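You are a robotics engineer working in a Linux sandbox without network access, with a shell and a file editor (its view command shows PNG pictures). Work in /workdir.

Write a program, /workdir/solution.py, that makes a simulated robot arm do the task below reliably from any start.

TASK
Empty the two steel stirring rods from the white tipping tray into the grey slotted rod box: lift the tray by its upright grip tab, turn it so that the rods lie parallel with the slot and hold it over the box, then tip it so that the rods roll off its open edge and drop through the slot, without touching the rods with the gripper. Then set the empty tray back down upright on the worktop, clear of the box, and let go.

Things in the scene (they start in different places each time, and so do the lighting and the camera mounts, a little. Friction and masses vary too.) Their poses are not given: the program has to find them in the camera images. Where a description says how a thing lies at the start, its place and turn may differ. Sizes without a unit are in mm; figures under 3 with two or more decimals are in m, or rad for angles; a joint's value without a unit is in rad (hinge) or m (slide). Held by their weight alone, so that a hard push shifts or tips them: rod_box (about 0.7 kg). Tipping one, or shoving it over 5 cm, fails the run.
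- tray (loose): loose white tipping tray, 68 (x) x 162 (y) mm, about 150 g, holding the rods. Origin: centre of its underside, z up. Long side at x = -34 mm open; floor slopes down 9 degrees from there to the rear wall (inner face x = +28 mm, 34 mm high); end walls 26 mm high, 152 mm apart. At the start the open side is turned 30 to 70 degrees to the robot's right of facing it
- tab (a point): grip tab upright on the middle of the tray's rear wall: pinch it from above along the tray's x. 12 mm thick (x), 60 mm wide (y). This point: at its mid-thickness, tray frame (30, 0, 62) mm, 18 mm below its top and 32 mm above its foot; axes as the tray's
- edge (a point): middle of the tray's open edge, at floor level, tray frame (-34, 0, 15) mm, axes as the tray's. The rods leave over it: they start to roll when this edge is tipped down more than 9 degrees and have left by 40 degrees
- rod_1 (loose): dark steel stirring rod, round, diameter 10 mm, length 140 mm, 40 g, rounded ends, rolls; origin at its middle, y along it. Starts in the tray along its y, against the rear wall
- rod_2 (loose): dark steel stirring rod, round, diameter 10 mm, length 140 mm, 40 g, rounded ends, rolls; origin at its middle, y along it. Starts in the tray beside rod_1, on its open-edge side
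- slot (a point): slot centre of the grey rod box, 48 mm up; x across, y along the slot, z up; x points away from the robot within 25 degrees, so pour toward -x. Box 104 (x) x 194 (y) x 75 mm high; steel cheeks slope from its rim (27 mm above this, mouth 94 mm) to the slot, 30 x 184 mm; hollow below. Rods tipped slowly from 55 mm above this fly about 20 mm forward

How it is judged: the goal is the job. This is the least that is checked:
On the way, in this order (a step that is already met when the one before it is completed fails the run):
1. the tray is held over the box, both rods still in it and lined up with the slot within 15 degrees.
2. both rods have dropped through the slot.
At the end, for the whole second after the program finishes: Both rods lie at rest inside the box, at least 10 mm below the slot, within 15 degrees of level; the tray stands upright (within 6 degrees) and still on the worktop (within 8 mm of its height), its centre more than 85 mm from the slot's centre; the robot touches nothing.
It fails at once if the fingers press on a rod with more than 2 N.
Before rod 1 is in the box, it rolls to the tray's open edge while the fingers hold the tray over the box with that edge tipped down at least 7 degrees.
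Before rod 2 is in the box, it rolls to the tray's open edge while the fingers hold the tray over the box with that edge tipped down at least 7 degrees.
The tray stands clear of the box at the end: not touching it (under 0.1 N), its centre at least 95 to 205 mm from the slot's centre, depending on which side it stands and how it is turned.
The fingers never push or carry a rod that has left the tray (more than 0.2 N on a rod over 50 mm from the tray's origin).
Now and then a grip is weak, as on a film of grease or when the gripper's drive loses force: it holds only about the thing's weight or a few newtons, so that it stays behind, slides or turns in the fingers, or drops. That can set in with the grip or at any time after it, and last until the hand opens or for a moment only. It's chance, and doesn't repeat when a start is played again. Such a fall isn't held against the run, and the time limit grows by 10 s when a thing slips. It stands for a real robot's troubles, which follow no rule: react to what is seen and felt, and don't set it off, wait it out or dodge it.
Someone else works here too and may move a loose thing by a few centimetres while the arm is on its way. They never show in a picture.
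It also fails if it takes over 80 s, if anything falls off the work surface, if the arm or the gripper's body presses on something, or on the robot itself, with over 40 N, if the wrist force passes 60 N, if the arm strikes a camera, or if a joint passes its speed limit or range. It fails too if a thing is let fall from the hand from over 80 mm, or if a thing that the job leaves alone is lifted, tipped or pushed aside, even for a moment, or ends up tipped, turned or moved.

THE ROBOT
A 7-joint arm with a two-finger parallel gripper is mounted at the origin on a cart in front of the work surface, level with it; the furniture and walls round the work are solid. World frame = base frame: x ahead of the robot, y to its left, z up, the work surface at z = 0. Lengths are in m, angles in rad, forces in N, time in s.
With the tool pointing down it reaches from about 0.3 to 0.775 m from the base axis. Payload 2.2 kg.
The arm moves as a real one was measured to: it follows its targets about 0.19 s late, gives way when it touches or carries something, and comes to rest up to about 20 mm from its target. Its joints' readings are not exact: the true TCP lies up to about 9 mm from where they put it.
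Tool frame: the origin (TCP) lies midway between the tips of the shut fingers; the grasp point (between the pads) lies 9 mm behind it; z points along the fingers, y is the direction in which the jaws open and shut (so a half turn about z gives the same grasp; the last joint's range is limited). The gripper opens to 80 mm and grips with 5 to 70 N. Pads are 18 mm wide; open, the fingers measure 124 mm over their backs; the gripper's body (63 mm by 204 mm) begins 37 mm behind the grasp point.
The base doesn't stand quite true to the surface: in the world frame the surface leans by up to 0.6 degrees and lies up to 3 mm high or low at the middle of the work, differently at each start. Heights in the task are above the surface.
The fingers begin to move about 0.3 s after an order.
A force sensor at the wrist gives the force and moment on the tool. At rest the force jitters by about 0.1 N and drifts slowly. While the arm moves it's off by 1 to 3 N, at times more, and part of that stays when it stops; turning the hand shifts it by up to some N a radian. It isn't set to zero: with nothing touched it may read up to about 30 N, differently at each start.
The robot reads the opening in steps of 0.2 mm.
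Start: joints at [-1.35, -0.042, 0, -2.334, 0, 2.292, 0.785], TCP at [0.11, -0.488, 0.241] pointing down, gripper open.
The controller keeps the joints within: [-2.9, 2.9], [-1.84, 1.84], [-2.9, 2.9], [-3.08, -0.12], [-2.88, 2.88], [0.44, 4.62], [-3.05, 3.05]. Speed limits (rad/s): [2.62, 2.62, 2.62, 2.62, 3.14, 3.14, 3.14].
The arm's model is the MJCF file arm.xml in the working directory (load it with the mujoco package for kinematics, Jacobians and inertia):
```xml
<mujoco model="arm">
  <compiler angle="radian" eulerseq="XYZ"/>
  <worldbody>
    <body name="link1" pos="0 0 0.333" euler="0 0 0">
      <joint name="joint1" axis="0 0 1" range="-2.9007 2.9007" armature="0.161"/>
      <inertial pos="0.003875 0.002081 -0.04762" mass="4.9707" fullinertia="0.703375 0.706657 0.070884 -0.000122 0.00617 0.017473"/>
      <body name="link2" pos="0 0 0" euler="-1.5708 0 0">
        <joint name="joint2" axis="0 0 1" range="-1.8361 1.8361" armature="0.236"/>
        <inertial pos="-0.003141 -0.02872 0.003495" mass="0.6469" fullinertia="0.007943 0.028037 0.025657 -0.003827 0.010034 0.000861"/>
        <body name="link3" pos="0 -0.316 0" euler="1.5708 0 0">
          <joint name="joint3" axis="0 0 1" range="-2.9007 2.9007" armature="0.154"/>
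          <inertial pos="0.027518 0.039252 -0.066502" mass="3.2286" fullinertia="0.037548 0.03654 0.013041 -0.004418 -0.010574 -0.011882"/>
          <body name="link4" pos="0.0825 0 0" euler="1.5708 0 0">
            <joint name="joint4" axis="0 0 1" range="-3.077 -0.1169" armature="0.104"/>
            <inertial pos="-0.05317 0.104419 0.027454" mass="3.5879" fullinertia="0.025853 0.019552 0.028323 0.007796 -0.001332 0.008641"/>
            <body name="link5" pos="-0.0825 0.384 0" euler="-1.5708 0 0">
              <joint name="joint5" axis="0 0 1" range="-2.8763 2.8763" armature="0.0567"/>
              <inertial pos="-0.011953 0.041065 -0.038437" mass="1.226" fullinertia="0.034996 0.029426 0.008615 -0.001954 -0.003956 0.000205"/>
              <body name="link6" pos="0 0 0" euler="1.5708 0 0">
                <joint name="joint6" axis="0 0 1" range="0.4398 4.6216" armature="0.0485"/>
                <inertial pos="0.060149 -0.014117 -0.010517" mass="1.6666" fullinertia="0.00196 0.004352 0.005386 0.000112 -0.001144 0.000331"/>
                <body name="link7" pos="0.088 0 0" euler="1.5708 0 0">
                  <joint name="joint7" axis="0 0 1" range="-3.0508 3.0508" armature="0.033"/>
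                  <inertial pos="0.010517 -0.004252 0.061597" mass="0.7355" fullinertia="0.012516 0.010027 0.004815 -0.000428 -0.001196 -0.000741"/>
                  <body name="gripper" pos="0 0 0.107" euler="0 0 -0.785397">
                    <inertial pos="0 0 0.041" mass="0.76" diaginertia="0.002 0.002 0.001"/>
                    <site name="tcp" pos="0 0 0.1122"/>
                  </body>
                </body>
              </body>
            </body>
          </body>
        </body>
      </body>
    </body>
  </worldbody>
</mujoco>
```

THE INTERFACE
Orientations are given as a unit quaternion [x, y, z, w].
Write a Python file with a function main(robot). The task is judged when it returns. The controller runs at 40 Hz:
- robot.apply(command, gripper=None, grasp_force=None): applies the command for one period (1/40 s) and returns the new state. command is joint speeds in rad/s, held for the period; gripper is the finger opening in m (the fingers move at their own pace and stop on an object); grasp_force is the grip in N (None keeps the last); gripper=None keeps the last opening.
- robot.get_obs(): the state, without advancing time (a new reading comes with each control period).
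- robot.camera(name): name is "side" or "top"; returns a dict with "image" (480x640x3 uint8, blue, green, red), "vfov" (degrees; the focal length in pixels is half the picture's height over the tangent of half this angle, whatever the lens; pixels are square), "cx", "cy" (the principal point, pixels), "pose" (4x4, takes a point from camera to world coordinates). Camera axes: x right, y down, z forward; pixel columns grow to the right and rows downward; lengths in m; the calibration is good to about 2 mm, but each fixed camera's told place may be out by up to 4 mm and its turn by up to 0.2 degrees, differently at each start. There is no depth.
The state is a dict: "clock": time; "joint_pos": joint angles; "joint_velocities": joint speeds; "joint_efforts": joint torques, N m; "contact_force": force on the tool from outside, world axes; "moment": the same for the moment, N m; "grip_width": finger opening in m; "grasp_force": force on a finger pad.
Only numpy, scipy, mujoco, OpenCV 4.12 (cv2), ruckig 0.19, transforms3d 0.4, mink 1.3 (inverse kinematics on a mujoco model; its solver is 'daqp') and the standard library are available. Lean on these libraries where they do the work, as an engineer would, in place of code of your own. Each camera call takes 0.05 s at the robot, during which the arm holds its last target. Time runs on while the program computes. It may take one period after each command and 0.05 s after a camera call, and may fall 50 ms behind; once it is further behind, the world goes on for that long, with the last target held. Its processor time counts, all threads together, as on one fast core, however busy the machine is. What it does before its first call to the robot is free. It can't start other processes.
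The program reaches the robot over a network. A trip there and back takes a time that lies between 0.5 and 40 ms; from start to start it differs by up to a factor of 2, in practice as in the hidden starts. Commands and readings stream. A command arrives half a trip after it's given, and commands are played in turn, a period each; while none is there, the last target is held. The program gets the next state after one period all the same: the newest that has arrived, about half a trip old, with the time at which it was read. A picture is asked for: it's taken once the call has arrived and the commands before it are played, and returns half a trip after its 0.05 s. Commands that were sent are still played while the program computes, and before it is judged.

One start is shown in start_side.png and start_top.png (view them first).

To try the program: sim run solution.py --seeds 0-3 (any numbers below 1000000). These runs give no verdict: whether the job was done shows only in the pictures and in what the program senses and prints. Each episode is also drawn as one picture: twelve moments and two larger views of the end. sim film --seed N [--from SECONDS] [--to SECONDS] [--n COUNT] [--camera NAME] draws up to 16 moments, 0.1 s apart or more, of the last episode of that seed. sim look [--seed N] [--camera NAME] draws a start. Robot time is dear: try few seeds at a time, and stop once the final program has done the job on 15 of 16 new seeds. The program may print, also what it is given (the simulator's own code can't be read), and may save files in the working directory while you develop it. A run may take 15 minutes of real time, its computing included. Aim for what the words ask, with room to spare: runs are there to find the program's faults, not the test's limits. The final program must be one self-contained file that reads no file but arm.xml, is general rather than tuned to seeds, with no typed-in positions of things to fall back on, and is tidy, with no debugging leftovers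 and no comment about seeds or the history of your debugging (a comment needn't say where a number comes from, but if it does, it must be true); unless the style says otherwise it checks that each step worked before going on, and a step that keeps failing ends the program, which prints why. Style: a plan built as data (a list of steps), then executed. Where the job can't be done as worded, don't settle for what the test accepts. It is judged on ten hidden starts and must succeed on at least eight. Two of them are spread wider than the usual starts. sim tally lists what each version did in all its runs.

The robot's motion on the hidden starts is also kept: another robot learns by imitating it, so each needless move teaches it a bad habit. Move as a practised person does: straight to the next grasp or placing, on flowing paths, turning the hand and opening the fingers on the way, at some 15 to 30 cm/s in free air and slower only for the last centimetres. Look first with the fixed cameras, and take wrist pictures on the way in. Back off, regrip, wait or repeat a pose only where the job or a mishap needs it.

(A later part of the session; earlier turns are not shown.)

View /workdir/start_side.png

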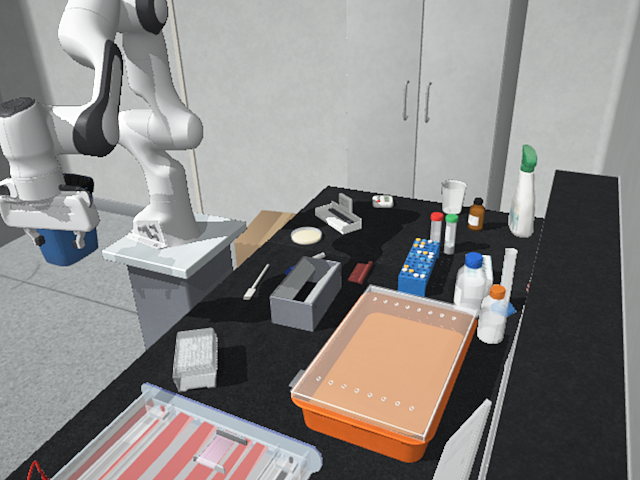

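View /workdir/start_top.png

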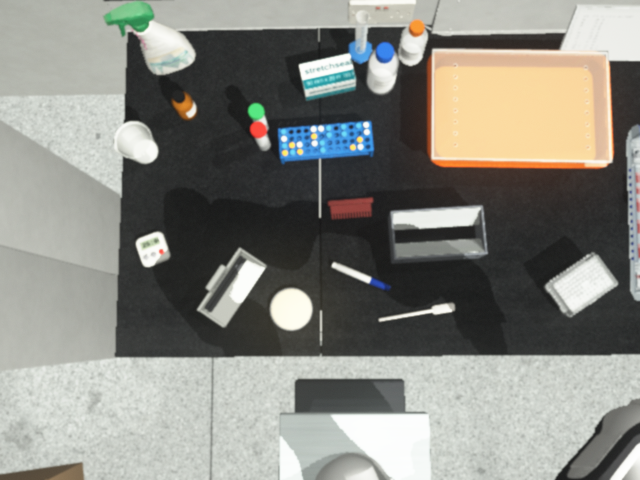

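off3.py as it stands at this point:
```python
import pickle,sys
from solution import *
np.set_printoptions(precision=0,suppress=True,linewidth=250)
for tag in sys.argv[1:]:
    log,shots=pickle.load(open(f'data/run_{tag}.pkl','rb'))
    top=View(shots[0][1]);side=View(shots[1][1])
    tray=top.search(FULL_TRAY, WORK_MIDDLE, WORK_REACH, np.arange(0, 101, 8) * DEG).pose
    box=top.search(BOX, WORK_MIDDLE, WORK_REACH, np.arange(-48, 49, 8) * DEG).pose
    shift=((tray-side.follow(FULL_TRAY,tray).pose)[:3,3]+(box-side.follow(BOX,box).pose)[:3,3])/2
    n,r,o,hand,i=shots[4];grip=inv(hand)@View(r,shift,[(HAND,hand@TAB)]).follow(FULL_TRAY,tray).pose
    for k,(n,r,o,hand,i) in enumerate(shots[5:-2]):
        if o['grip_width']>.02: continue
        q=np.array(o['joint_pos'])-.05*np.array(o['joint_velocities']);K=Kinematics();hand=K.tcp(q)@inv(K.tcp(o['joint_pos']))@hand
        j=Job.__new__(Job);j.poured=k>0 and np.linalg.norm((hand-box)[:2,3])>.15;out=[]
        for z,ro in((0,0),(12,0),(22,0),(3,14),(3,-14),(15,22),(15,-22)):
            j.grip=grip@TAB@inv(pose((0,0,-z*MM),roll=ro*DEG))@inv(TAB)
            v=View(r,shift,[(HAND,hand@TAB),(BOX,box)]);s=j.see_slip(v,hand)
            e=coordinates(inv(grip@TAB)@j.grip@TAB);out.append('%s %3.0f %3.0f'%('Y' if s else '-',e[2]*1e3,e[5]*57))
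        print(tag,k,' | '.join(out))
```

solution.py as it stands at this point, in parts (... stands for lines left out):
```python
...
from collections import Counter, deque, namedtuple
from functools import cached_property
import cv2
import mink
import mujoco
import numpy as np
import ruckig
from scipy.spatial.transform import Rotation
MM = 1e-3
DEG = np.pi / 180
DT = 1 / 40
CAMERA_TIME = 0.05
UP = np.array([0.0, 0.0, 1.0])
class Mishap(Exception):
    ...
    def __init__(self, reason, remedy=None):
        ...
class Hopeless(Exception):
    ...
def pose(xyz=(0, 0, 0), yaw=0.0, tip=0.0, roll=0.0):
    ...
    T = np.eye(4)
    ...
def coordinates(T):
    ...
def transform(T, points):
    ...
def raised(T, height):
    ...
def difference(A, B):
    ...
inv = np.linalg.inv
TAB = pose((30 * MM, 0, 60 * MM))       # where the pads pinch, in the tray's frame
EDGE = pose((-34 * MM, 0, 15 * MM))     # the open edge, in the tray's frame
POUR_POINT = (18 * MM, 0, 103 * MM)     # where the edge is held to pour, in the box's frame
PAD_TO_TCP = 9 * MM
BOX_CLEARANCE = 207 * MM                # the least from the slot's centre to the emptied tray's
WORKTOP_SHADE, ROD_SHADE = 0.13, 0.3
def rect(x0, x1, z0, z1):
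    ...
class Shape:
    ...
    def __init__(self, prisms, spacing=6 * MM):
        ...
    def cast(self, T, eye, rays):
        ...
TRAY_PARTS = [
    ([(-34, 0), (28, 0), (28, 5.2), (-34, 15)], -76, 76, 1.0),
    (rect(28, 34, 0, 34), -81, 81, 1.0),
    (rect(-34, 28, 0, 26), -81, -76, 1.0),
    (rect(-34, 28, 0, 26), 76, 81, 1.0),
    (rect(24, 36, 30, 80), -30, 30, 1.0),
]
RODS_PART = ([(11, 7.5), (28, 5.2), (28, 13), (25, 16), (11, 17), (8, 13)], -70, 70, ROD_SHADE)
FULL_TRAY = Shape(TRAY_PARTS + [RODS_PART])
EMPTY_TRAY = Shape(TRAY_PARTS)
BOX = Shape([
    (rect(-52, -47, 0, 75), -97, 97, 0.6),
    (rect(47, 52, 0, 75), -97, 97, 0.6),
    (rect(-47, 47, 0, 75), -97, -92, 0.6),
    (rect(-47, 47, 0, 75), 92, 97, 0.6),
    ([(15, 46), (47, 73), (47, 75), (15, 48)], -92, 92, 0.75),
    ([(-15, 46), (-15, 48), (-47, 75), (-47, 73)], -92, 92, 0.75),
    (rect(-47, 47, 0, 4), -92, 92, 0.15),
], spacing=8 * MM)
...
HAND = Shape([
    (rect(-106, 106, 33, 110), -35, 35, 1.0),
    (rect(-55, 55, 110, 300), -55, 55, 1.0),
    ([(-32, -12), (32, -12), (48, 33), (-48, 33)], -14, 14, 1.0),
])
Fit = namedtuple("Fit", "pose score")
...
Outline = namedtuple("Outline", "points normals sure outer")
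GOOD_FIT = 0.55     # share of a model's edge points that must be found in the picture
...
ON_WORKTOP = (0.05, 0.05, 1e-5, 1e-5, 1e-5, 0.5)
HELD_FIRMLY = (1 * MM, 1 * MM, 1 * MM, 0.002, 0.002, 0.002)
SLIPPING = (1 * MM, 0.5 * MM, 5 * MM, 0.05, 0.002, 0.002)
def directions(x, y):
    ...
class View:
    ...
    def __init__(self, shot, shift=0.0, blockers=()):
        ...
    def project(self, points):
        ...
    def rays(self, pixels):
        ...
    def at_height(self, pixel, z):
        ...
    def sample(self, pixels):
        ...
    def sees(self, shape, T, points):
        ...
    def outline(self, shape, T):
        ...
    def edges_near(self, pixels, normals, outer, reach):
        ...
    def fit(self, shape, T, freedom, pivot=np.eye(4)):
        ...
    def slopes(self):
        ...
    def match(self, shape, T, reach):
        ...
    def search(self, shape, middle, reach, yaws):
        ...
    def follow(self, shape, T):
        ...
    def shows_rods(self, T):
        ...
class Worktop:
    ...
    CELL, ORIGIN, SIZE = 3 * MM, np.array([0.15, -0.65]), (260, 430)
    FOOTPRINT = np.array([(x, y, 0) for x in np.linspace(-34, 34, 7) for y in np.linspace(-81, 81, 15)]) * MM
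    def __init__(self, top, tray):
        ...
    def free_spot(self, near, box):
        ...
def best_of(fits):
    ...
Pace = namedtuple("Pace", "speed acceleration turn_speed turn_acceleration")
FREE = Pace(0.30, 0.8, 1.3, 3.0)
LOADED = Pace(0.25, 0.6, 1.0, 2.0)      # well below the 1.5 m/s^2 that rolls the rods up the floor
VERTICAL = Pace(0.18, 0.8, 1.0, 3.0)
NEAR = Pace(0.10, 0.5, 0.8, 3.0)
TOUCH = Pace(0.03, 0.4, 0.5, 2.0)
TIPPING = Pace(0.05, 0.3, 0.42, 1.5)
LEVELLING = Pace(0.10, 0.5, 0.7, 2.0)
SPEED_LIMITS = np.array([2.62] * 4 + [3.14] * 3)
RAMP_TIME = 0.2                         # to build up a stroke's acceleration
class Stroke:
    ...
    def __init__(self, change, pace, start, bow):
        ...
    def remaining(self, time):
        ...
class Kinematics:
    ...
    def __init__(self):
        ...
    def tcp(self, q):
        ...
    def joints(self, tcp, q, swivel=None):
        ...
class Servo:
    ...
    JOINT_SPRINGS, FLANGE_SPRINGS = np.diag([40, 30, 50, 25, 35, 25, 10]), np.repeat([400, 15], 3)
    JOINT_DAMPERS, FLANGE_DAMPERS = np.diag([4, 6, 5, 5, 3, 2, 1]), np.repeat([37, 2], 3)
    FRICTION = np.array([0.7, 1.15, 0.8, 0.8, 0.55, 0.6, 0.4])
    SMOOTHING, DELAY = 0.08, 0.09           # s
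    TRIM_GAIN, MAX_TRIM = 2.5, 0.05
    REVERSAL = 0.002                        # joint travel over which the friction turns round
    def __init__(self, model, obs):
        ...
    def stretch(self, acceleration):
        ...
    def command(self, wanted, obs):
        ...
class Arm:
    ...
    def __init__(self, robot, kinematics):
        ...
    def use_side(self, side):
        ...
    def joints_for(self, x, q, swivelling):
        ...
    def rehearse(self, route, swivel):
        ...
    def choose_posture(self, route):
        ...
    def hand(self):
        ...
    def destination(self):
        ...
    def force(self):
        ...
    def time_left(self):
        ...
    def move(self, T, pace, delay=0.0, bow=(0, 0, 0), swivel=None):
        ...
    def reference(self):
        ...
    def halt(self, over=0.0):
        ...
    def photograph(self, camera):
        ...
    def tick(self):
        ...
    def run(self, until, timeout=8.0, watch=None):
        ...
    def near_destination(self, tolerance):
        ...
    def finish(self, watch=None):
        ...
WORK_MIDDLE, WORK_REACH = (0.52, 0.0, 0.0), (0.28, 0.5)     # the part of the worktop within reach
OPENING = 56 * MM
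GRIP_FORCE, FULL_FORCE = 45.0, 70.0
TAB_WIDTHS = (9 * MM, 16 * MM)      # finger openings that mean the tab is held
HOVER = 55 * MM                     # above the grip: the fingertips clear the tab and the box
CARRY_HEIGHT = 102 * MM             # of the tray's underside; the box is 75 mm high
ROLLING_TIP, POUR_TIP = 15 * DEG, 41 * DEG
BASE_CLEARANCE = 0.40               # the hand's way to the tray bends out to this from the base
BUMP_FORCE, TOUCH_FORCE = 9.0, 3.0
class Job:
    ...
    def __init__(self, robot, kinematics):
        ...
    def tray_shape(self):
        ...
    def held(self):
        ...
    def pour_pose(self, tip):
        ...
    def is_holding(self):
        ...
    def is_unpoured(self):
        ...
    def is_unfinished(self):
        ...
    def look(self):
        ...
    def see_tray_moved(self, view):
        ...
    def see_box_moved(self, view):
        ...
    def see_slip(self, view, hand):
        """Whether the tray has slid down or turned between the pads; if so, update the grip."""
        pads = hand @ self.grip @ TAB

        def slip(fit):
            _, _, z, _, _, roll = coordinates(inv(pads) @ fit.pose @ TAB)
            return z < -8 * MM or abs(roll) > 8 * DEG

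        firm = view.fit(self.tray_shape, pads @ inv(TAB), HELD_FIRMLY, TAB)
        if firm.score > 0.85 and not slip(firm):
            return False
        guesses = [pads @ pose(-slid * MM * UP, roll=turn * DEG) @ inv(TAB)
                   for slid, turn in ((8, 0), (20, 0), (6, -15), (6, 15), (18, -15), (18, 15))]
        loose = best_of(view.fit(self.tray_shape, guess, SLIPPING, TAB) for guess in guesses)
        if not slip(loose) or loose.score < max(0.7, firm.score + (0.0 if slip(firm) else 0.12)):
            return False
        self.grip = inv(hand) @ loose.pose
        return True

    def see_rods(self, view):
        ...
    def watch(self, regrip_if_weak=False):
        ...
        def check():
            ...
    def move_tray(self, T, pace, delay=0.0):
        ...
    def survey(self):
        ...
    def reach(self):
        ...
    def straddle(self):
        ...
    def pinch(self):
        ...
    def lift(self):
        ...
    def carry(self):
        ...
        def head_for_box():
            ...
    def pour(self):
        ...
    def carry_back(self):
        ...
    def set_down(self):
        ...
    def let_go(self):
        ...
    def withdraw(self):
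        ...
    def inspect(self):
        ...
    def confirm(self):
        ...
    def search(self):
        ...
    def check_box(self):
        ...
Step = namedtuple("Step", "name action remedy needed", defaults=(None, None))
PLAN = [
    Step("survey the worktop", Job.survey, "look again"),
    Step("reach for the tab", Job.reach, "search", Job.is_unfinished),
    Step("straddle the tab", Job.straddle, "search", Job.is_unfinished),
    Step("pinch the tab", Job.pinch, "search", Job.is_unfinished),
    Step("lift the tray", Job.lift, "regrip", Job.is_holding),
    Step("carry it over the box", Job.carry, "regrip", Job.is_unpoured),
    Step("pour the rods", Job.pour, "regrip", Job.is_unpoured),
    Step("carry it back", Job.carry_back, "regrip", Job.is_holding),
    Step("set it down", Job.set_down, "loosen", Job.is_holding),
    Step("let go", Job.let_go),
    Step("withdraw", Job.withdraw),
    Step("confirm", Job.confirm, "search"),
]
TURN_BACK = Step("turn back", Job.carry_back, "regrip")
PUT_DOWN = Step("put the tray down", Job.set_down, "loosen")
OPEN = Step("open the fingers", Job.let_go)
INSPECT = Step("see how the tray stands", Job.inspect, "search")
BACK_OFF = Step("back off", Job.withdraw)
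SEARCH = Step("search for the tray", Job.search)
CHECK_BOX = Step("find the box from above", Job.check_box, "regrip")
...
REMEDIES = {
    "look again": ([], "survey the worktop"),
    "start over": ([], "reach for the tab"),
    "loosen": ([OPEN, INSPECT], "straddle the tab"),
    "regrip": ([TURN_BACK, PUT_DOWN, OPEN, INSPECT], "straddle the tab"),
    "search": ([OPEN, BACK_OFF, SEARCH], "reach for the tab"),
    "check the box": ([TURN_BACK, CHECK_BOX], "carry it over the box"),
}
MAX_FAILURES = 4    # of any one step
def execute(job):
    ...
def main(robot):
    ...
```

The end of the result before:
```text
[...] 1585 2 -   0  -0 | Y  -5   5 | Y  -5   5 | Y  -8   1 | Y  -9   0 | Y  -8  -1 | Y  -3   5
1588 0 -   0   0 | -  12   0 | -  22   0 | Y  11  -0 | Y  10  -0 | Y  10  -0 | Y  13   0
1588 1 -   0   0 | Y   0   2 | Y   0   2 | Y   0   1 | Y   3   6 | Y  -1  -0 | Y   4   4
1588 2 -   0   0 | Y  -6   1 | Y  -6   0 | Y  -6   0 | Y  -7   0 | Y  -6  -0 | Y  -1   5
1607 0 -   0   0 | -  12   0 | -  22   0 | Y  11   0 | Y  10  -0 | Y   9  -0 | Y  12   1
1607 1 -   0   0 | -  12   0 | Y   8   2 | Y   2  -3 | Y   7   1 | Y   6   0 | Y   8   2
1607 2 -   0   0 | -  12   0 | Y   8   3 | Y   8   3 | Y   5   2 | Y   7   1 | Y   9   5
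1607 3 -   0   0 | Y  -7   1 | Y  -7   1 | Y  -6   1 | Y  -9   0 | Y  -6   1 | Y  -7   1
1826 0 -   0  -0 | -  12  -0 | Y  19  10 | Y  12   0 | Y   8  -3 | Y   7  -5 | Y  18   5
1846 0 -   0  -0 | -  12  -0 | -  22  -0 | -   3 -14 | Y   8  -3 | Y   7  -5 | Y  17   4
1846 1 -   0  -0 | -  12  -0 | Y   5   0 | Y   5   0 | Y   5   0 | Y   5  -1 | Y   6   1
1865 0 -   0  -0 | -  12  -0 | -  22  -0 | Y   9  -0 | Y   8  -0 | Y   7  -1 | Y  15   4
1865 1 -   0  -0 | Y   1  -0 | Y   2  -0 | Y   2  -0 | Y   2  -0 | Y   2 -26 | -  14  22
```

```bash
cd /workdir; sed -i "s/-.05\*np.array(o\['joint_velocities'\])/+.017*np.array(o['joint_velocities'])/" off3.py
OMP_NUM_THREADS=1 python off3.py 1548 1549 1554 1555 1582 1585 1588 1607 1826 1846 1865
```

```text
1548 0 -   0   0 | Y  -1  -0 | Y  -0  -0 | Y  -0  -0 | Y  -1  -0 | Y  -1  -1 | Y   1   1
1548 1 -   0   0 | Y   3   3 | Y   3   3 | Y   3   1 | Y   3   1 | Y   3   1 | Y   3   2
1548 2 -   0   0 | Y   3   2 | Y   3   1 | Y   4   1 | Y   3   1 | Y   4   0 | Y   5   1
1548 3 -   0   0 | -  12   0 | Y   5   8 | Y  -0   0 | Y  -1  -0 | Y  -0  -0 | Y   6   7
1549 0 -   0  -0 | Y   2   3 | Y   5  11 | Y   2   2 | -   3  14 | Y  -2  -3 | Y  11  14
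1549 1 -   0  -0 | -  12  -0 | -  22  -0 | -   3 -14 | -   3  14 | -  14 -22 | -  14  22
1549 2 -   0  -0 | Y  -1  -1 | -  22  -0 | -   3 -14 | -   3  14 | -  14 -22 | -  14  22
1549 3 -   0  -0 | Y   1   3 | -  22  -0 | Y  -7  -8 | -   3  14 | Y  -2  -2 | -  14  22
1554 0 -   0   0 | Y  -1   0 | Y  -1   0 | -   3 -14 | -   3  14 | Y  -6  -5 | -  14  22
1554 1 -   0   0 | Y  -4   1 | Y  -4   1 | Y  -4  -0 | Y  -5   1 | Y  -4   1 | Y  -5   2
1554 2 -   0   0 | Y   0   1 | -  22   0 | -   3 -14 | Y  -0   1 | Y  -5  -5 | -  14  22
1555 0 -  -0   0 | Y  -1   0 | Y  -1   0 | -   3 -14 | Y  -2   0 | Y  -1  -1 | Y  -2   1
1555 1 -  -0   0 | -  12   0 | Y   5   4 | Y   5   3 | Y   4   4 | Y   5   3 | Y   6   4
1555 2 -  -0   0 | -  12   0 | -  22   0 | Y   1   1 | -   3  14 | Y   1   1 | -  14  22
1582 0 -   0   0 | Y   1   0 | Y   0   0 | Y   1   0 | Y   0   0 | Y   1   0 | Y   0   1
1582 1 -   0   0 | Y   1   1 | Y   2   3 | Y   0  -0 | Y   1   3 | Y   1   1 | Y   3   2
1582 2 -   0   0 | Y  -1   1 | Y   3   6 | Y   1   1 | Y  -1   1 | Y  -1   1 | Y   5   6
1585 0 -   0  -0 | Y  -0  -0 | Y   4   5 | Y   0  -0 | Y  -1  -0 | Y   0  -0 | Y   6   5
1585 1 -   0  -0 | -  12  -0 | Y   5   2 | Y   4   1 | Y   3   1 | Y   3  -0 | Y   6   3
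1585 2 -   0  -0 | Y   2   4 | Y   1   3 | Y  -0   1 | -   3  14 | Y  -1  -1 | Y   5   5
1588 0 -   0   0 | Y   0  -0 | Y   0  -0 | Y   0  -0 | Y  -0  -0 | Y  -1  -1 | Y  -0   0
1588 1 -   0   0 | Y   2   2 | Y   3   2 | Y   2   1 | Y   0   1 | Y   0  -1 | Y   6   4
1588 2 -   0   0 | Y  -0   0 | Y  -0   0 | Y   0   0 | Y  -0   0 | Y   0  -0 | Y   1   2
1607 0 -   0   0 | Y  -0   0 | Y  -0   0 | Y   0   0 | Y  -2  -0 | Y   0  -0 | Y   1   0
1607 1 -   0   0 | -  12   0 | Y   7   3 | Y   2  -3 | Y   6   2 | Y   6   1 | Y  11   5
1607 2 -   0   0 | -  12   0 | Y   7   3 | Y   7   3 | Y   6   2 | Y   6   1 | Y   8   4
1607 3 -   0   0 | -  12   0 | Y  -0   1 | Y   0   1 | Y  -0   1 | Y   0   1 | Y  -1   1
1826 0 -   0  -0 | Y   8  10 | -  22  -0 | Y   1   0 | -   3  14 | Y  -2  -4 | -  14  22
1846 0 -   0  -0 | -  12  -0 | -  22  -0 | -   3 -14 | -   3  14 | Y  -2  -4 | Y   3   4
1846 1 -   0  -0 | -  12  -0 | Y   4   1 | Y   4   1 | Y   2   1 | Y   4  -0 | Y   5   1
1865 0 -   0  -0 | -  12  -0 | -  22  -0 | -   3 -14 | -   3  14 | Y  -1  -1 | Y   5   5
1865 1 -   0  -0 | Y   1  -0 | Y   2  -0 | Y   2  -0 | Y   1  -0 | Y  -5  -7 | -  14  22
```

```bash
cd /workdir; sed -i 's/^HELD_FIRMLY = .*/HELD_FIRMLY = (1 * MM, 0.25 * MM, 1 * MM, 0.002, 0.002, 0.002)/; s/^SLIPPING = .*/SLIPPING = (1 * MM, 0.25 * MM, 5 * MM, 0.05, 0.002, 0.002)/; s/firm.score > 0.85 and/firm.score > 0.93 and/; s/else 0.12)):/else 0.08)):/; s/loose.score < max(0.7, firm.score + (0.0 if slip(firm)/loose.score < max(0.65, firm.score + (-0.05 if slip(firm)/' solution.py
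OMP_NUM_THREADS=1 python off3.py 1548 1549 1554 1555 1582 1585 1588 1607 1826 1846 1865
```

```text
1548 0 -   0   0 | Y  -1  -0 | Y  -0  -0 | Y  -0  -0 | Y  -1  -0 | Y  -1  -1 | Y   1   1
1548 1 -   0   0 | Y   3   3 | Y   3   3 | Y   3   1 | Y   3   1 | Y   3   1 | Y   3   2
1548 2 -   0   0 | Y   3   2 | Y   4   1 | Y   4   1 | Y   3   1 | Y   4   0 | Y   5   1
1548 3 -   0   0 | -  12   0 | Y   5   8 | Y  -0   0 | Y  -1  -0 | Y  -0  -0 | Y   6   7
1549 0 -   0  -0 | Y   2   3 | Y   2   2 | Y   2   2 | -   3  14 | Y  -2  -3 | Y  11  14
1549 1 -   0  -0 | -  12  -0 | -  22  -0 | -   3 -14 | -   3  14 | -  14 -22 | -  14  22
1549 2 -   0  -0 | Y  -1  -1 | -  22  -0 | -   3 -14 | -   3  14 | -  14 -22 | -  14  22
1549 3 -   0  -0 | Y   1   3 | -  22  -0 | Y  -7  -8 | -   3  14 | Y  -2  -2 | -  14  22
1554 0 -   0   0 | Y  -1   0 | Y  -1   0 | -   3 -14 | Y  -2   0 | Y  -6  -5 | -  14  22
1554 1 -   0   0 | Y  -4   2 | Y  -4   1 | Y  -4  -0 | Y  -5   1 | Y  -4   1 | Y  -5   2
1554 2 -   0   0 | Y   0   1 | -  22   0 | -   3 -14 | Y  -0   1 | Y  -5  -5 | -  14  22
1555 0 -  -0   0 | Y  -1   0 | Y  -1   0 | Y  -1   0 | Y  -2   0 | Y  -1  -1 | Y  -2   1
1555 1 -  -0   0 | -  12   0 | Y   5   4 | Y   5   4 | Y   4   4 | Y   5   3 | Y   6   4
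1555 2 -  -0   0 | -  12   0 | -  22   0 | Y   1   1 | Y  -0   1 | Y   1   1 | Y   5   7
1582 0 -   0   0 | Y   1   0 | Y   1   0 | Y   1   0 | Y   0   0 | Y   1   0 | Y   0   1
1582 1 -   0   0 | Y   1   1 | Y   2   3 | Y   1   1 | Y   1   2 | Y   1   1 | Y   3   2
1582 2 -   0   0 | Y  -1   1 | Y   3   6 | Y   1   1 | Y  -1   1 | Y  -0   0 | Y   3   6
1585 0 -   0  -0 | Y  -0  -0 | Y   4   5 | Y   0  -0 | Y  -1  -0 | Y   0  -0 | Y   6   5
1585 1 -   0  -0 | Y   4   2 | Y   4   2 | Y   4   1 | Y   3   1 | Y   3  -0 | Y   6   3
1585 2 -   0  -0 | Y   2   4 | Y   1   3 | Y  -0   1 | -   3  14 | Y  -1  -1 | Y   5   5
1588 0 -   0   0 | Y   0  -0 | Y   0  -0 | Y   0  -0 | Y  -0  -0 | Y  -1  -1 | Y  -0   0
1588 1 -   0   0 | Y   2   2 | Y   3   2 | Y   2   1 | Y   0   1 | Y   0  -1 | Y   6   5
1588 2 -   0   0 | Y  -0   0 | Y   0   0 | Y   0   0 | Y  -0   0 | Y   0  -0 | Y   1   2
1607 0 -   0   0 | Y  -0   0 | Y  -0   0 | Y   0   0 | Y  -3  -0 | Y   0  -0 | Y   1   0
1607 1 -   0   0 | -  12   0 | Y   7   3 | Y   2  -3 | Y   6   2 | Y   6   1 | Y  11   5
1607 2 -   0   0 | -  12   0 | Y   7   3 | Y   7   3 | Y   6   2 | Y   6   1 | Y   8   4
1607 3 -   0   0 | Y  -0   1 | Y   0   1 | Y   0   1 | Y  -0   1 | Y   0   1 | Y  -1   1
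1826 0 -   0  -0 | Y   8  10 | -  22  -0 | Y   1   0 | -   3  14 | Y  -2  -4 | -  14  22
1846 0 -   0  -0 | Y   1   1 | -  22  -0 | Y  -3  -5 | -   3  14 | Y  -2  -4 | Y   3   4
1846 1 -   0  -0 | -  12  -0 | Y   4   1 | Y   4   1 | Y   4   1 | Y   4  -0 | Y   5   1
1865 0 -   0  -0 | Y   3   5 | -  22  -0 | Y  -1  -0 | -   3  14 | Y  -1  -1 | Y   5   5
1865 1 -   0  -0 | Y   1  -0 | Y   2  -0 | Y   2  -0 | Y   1  -0 | Y  -5  -7 | Y   9   6
```

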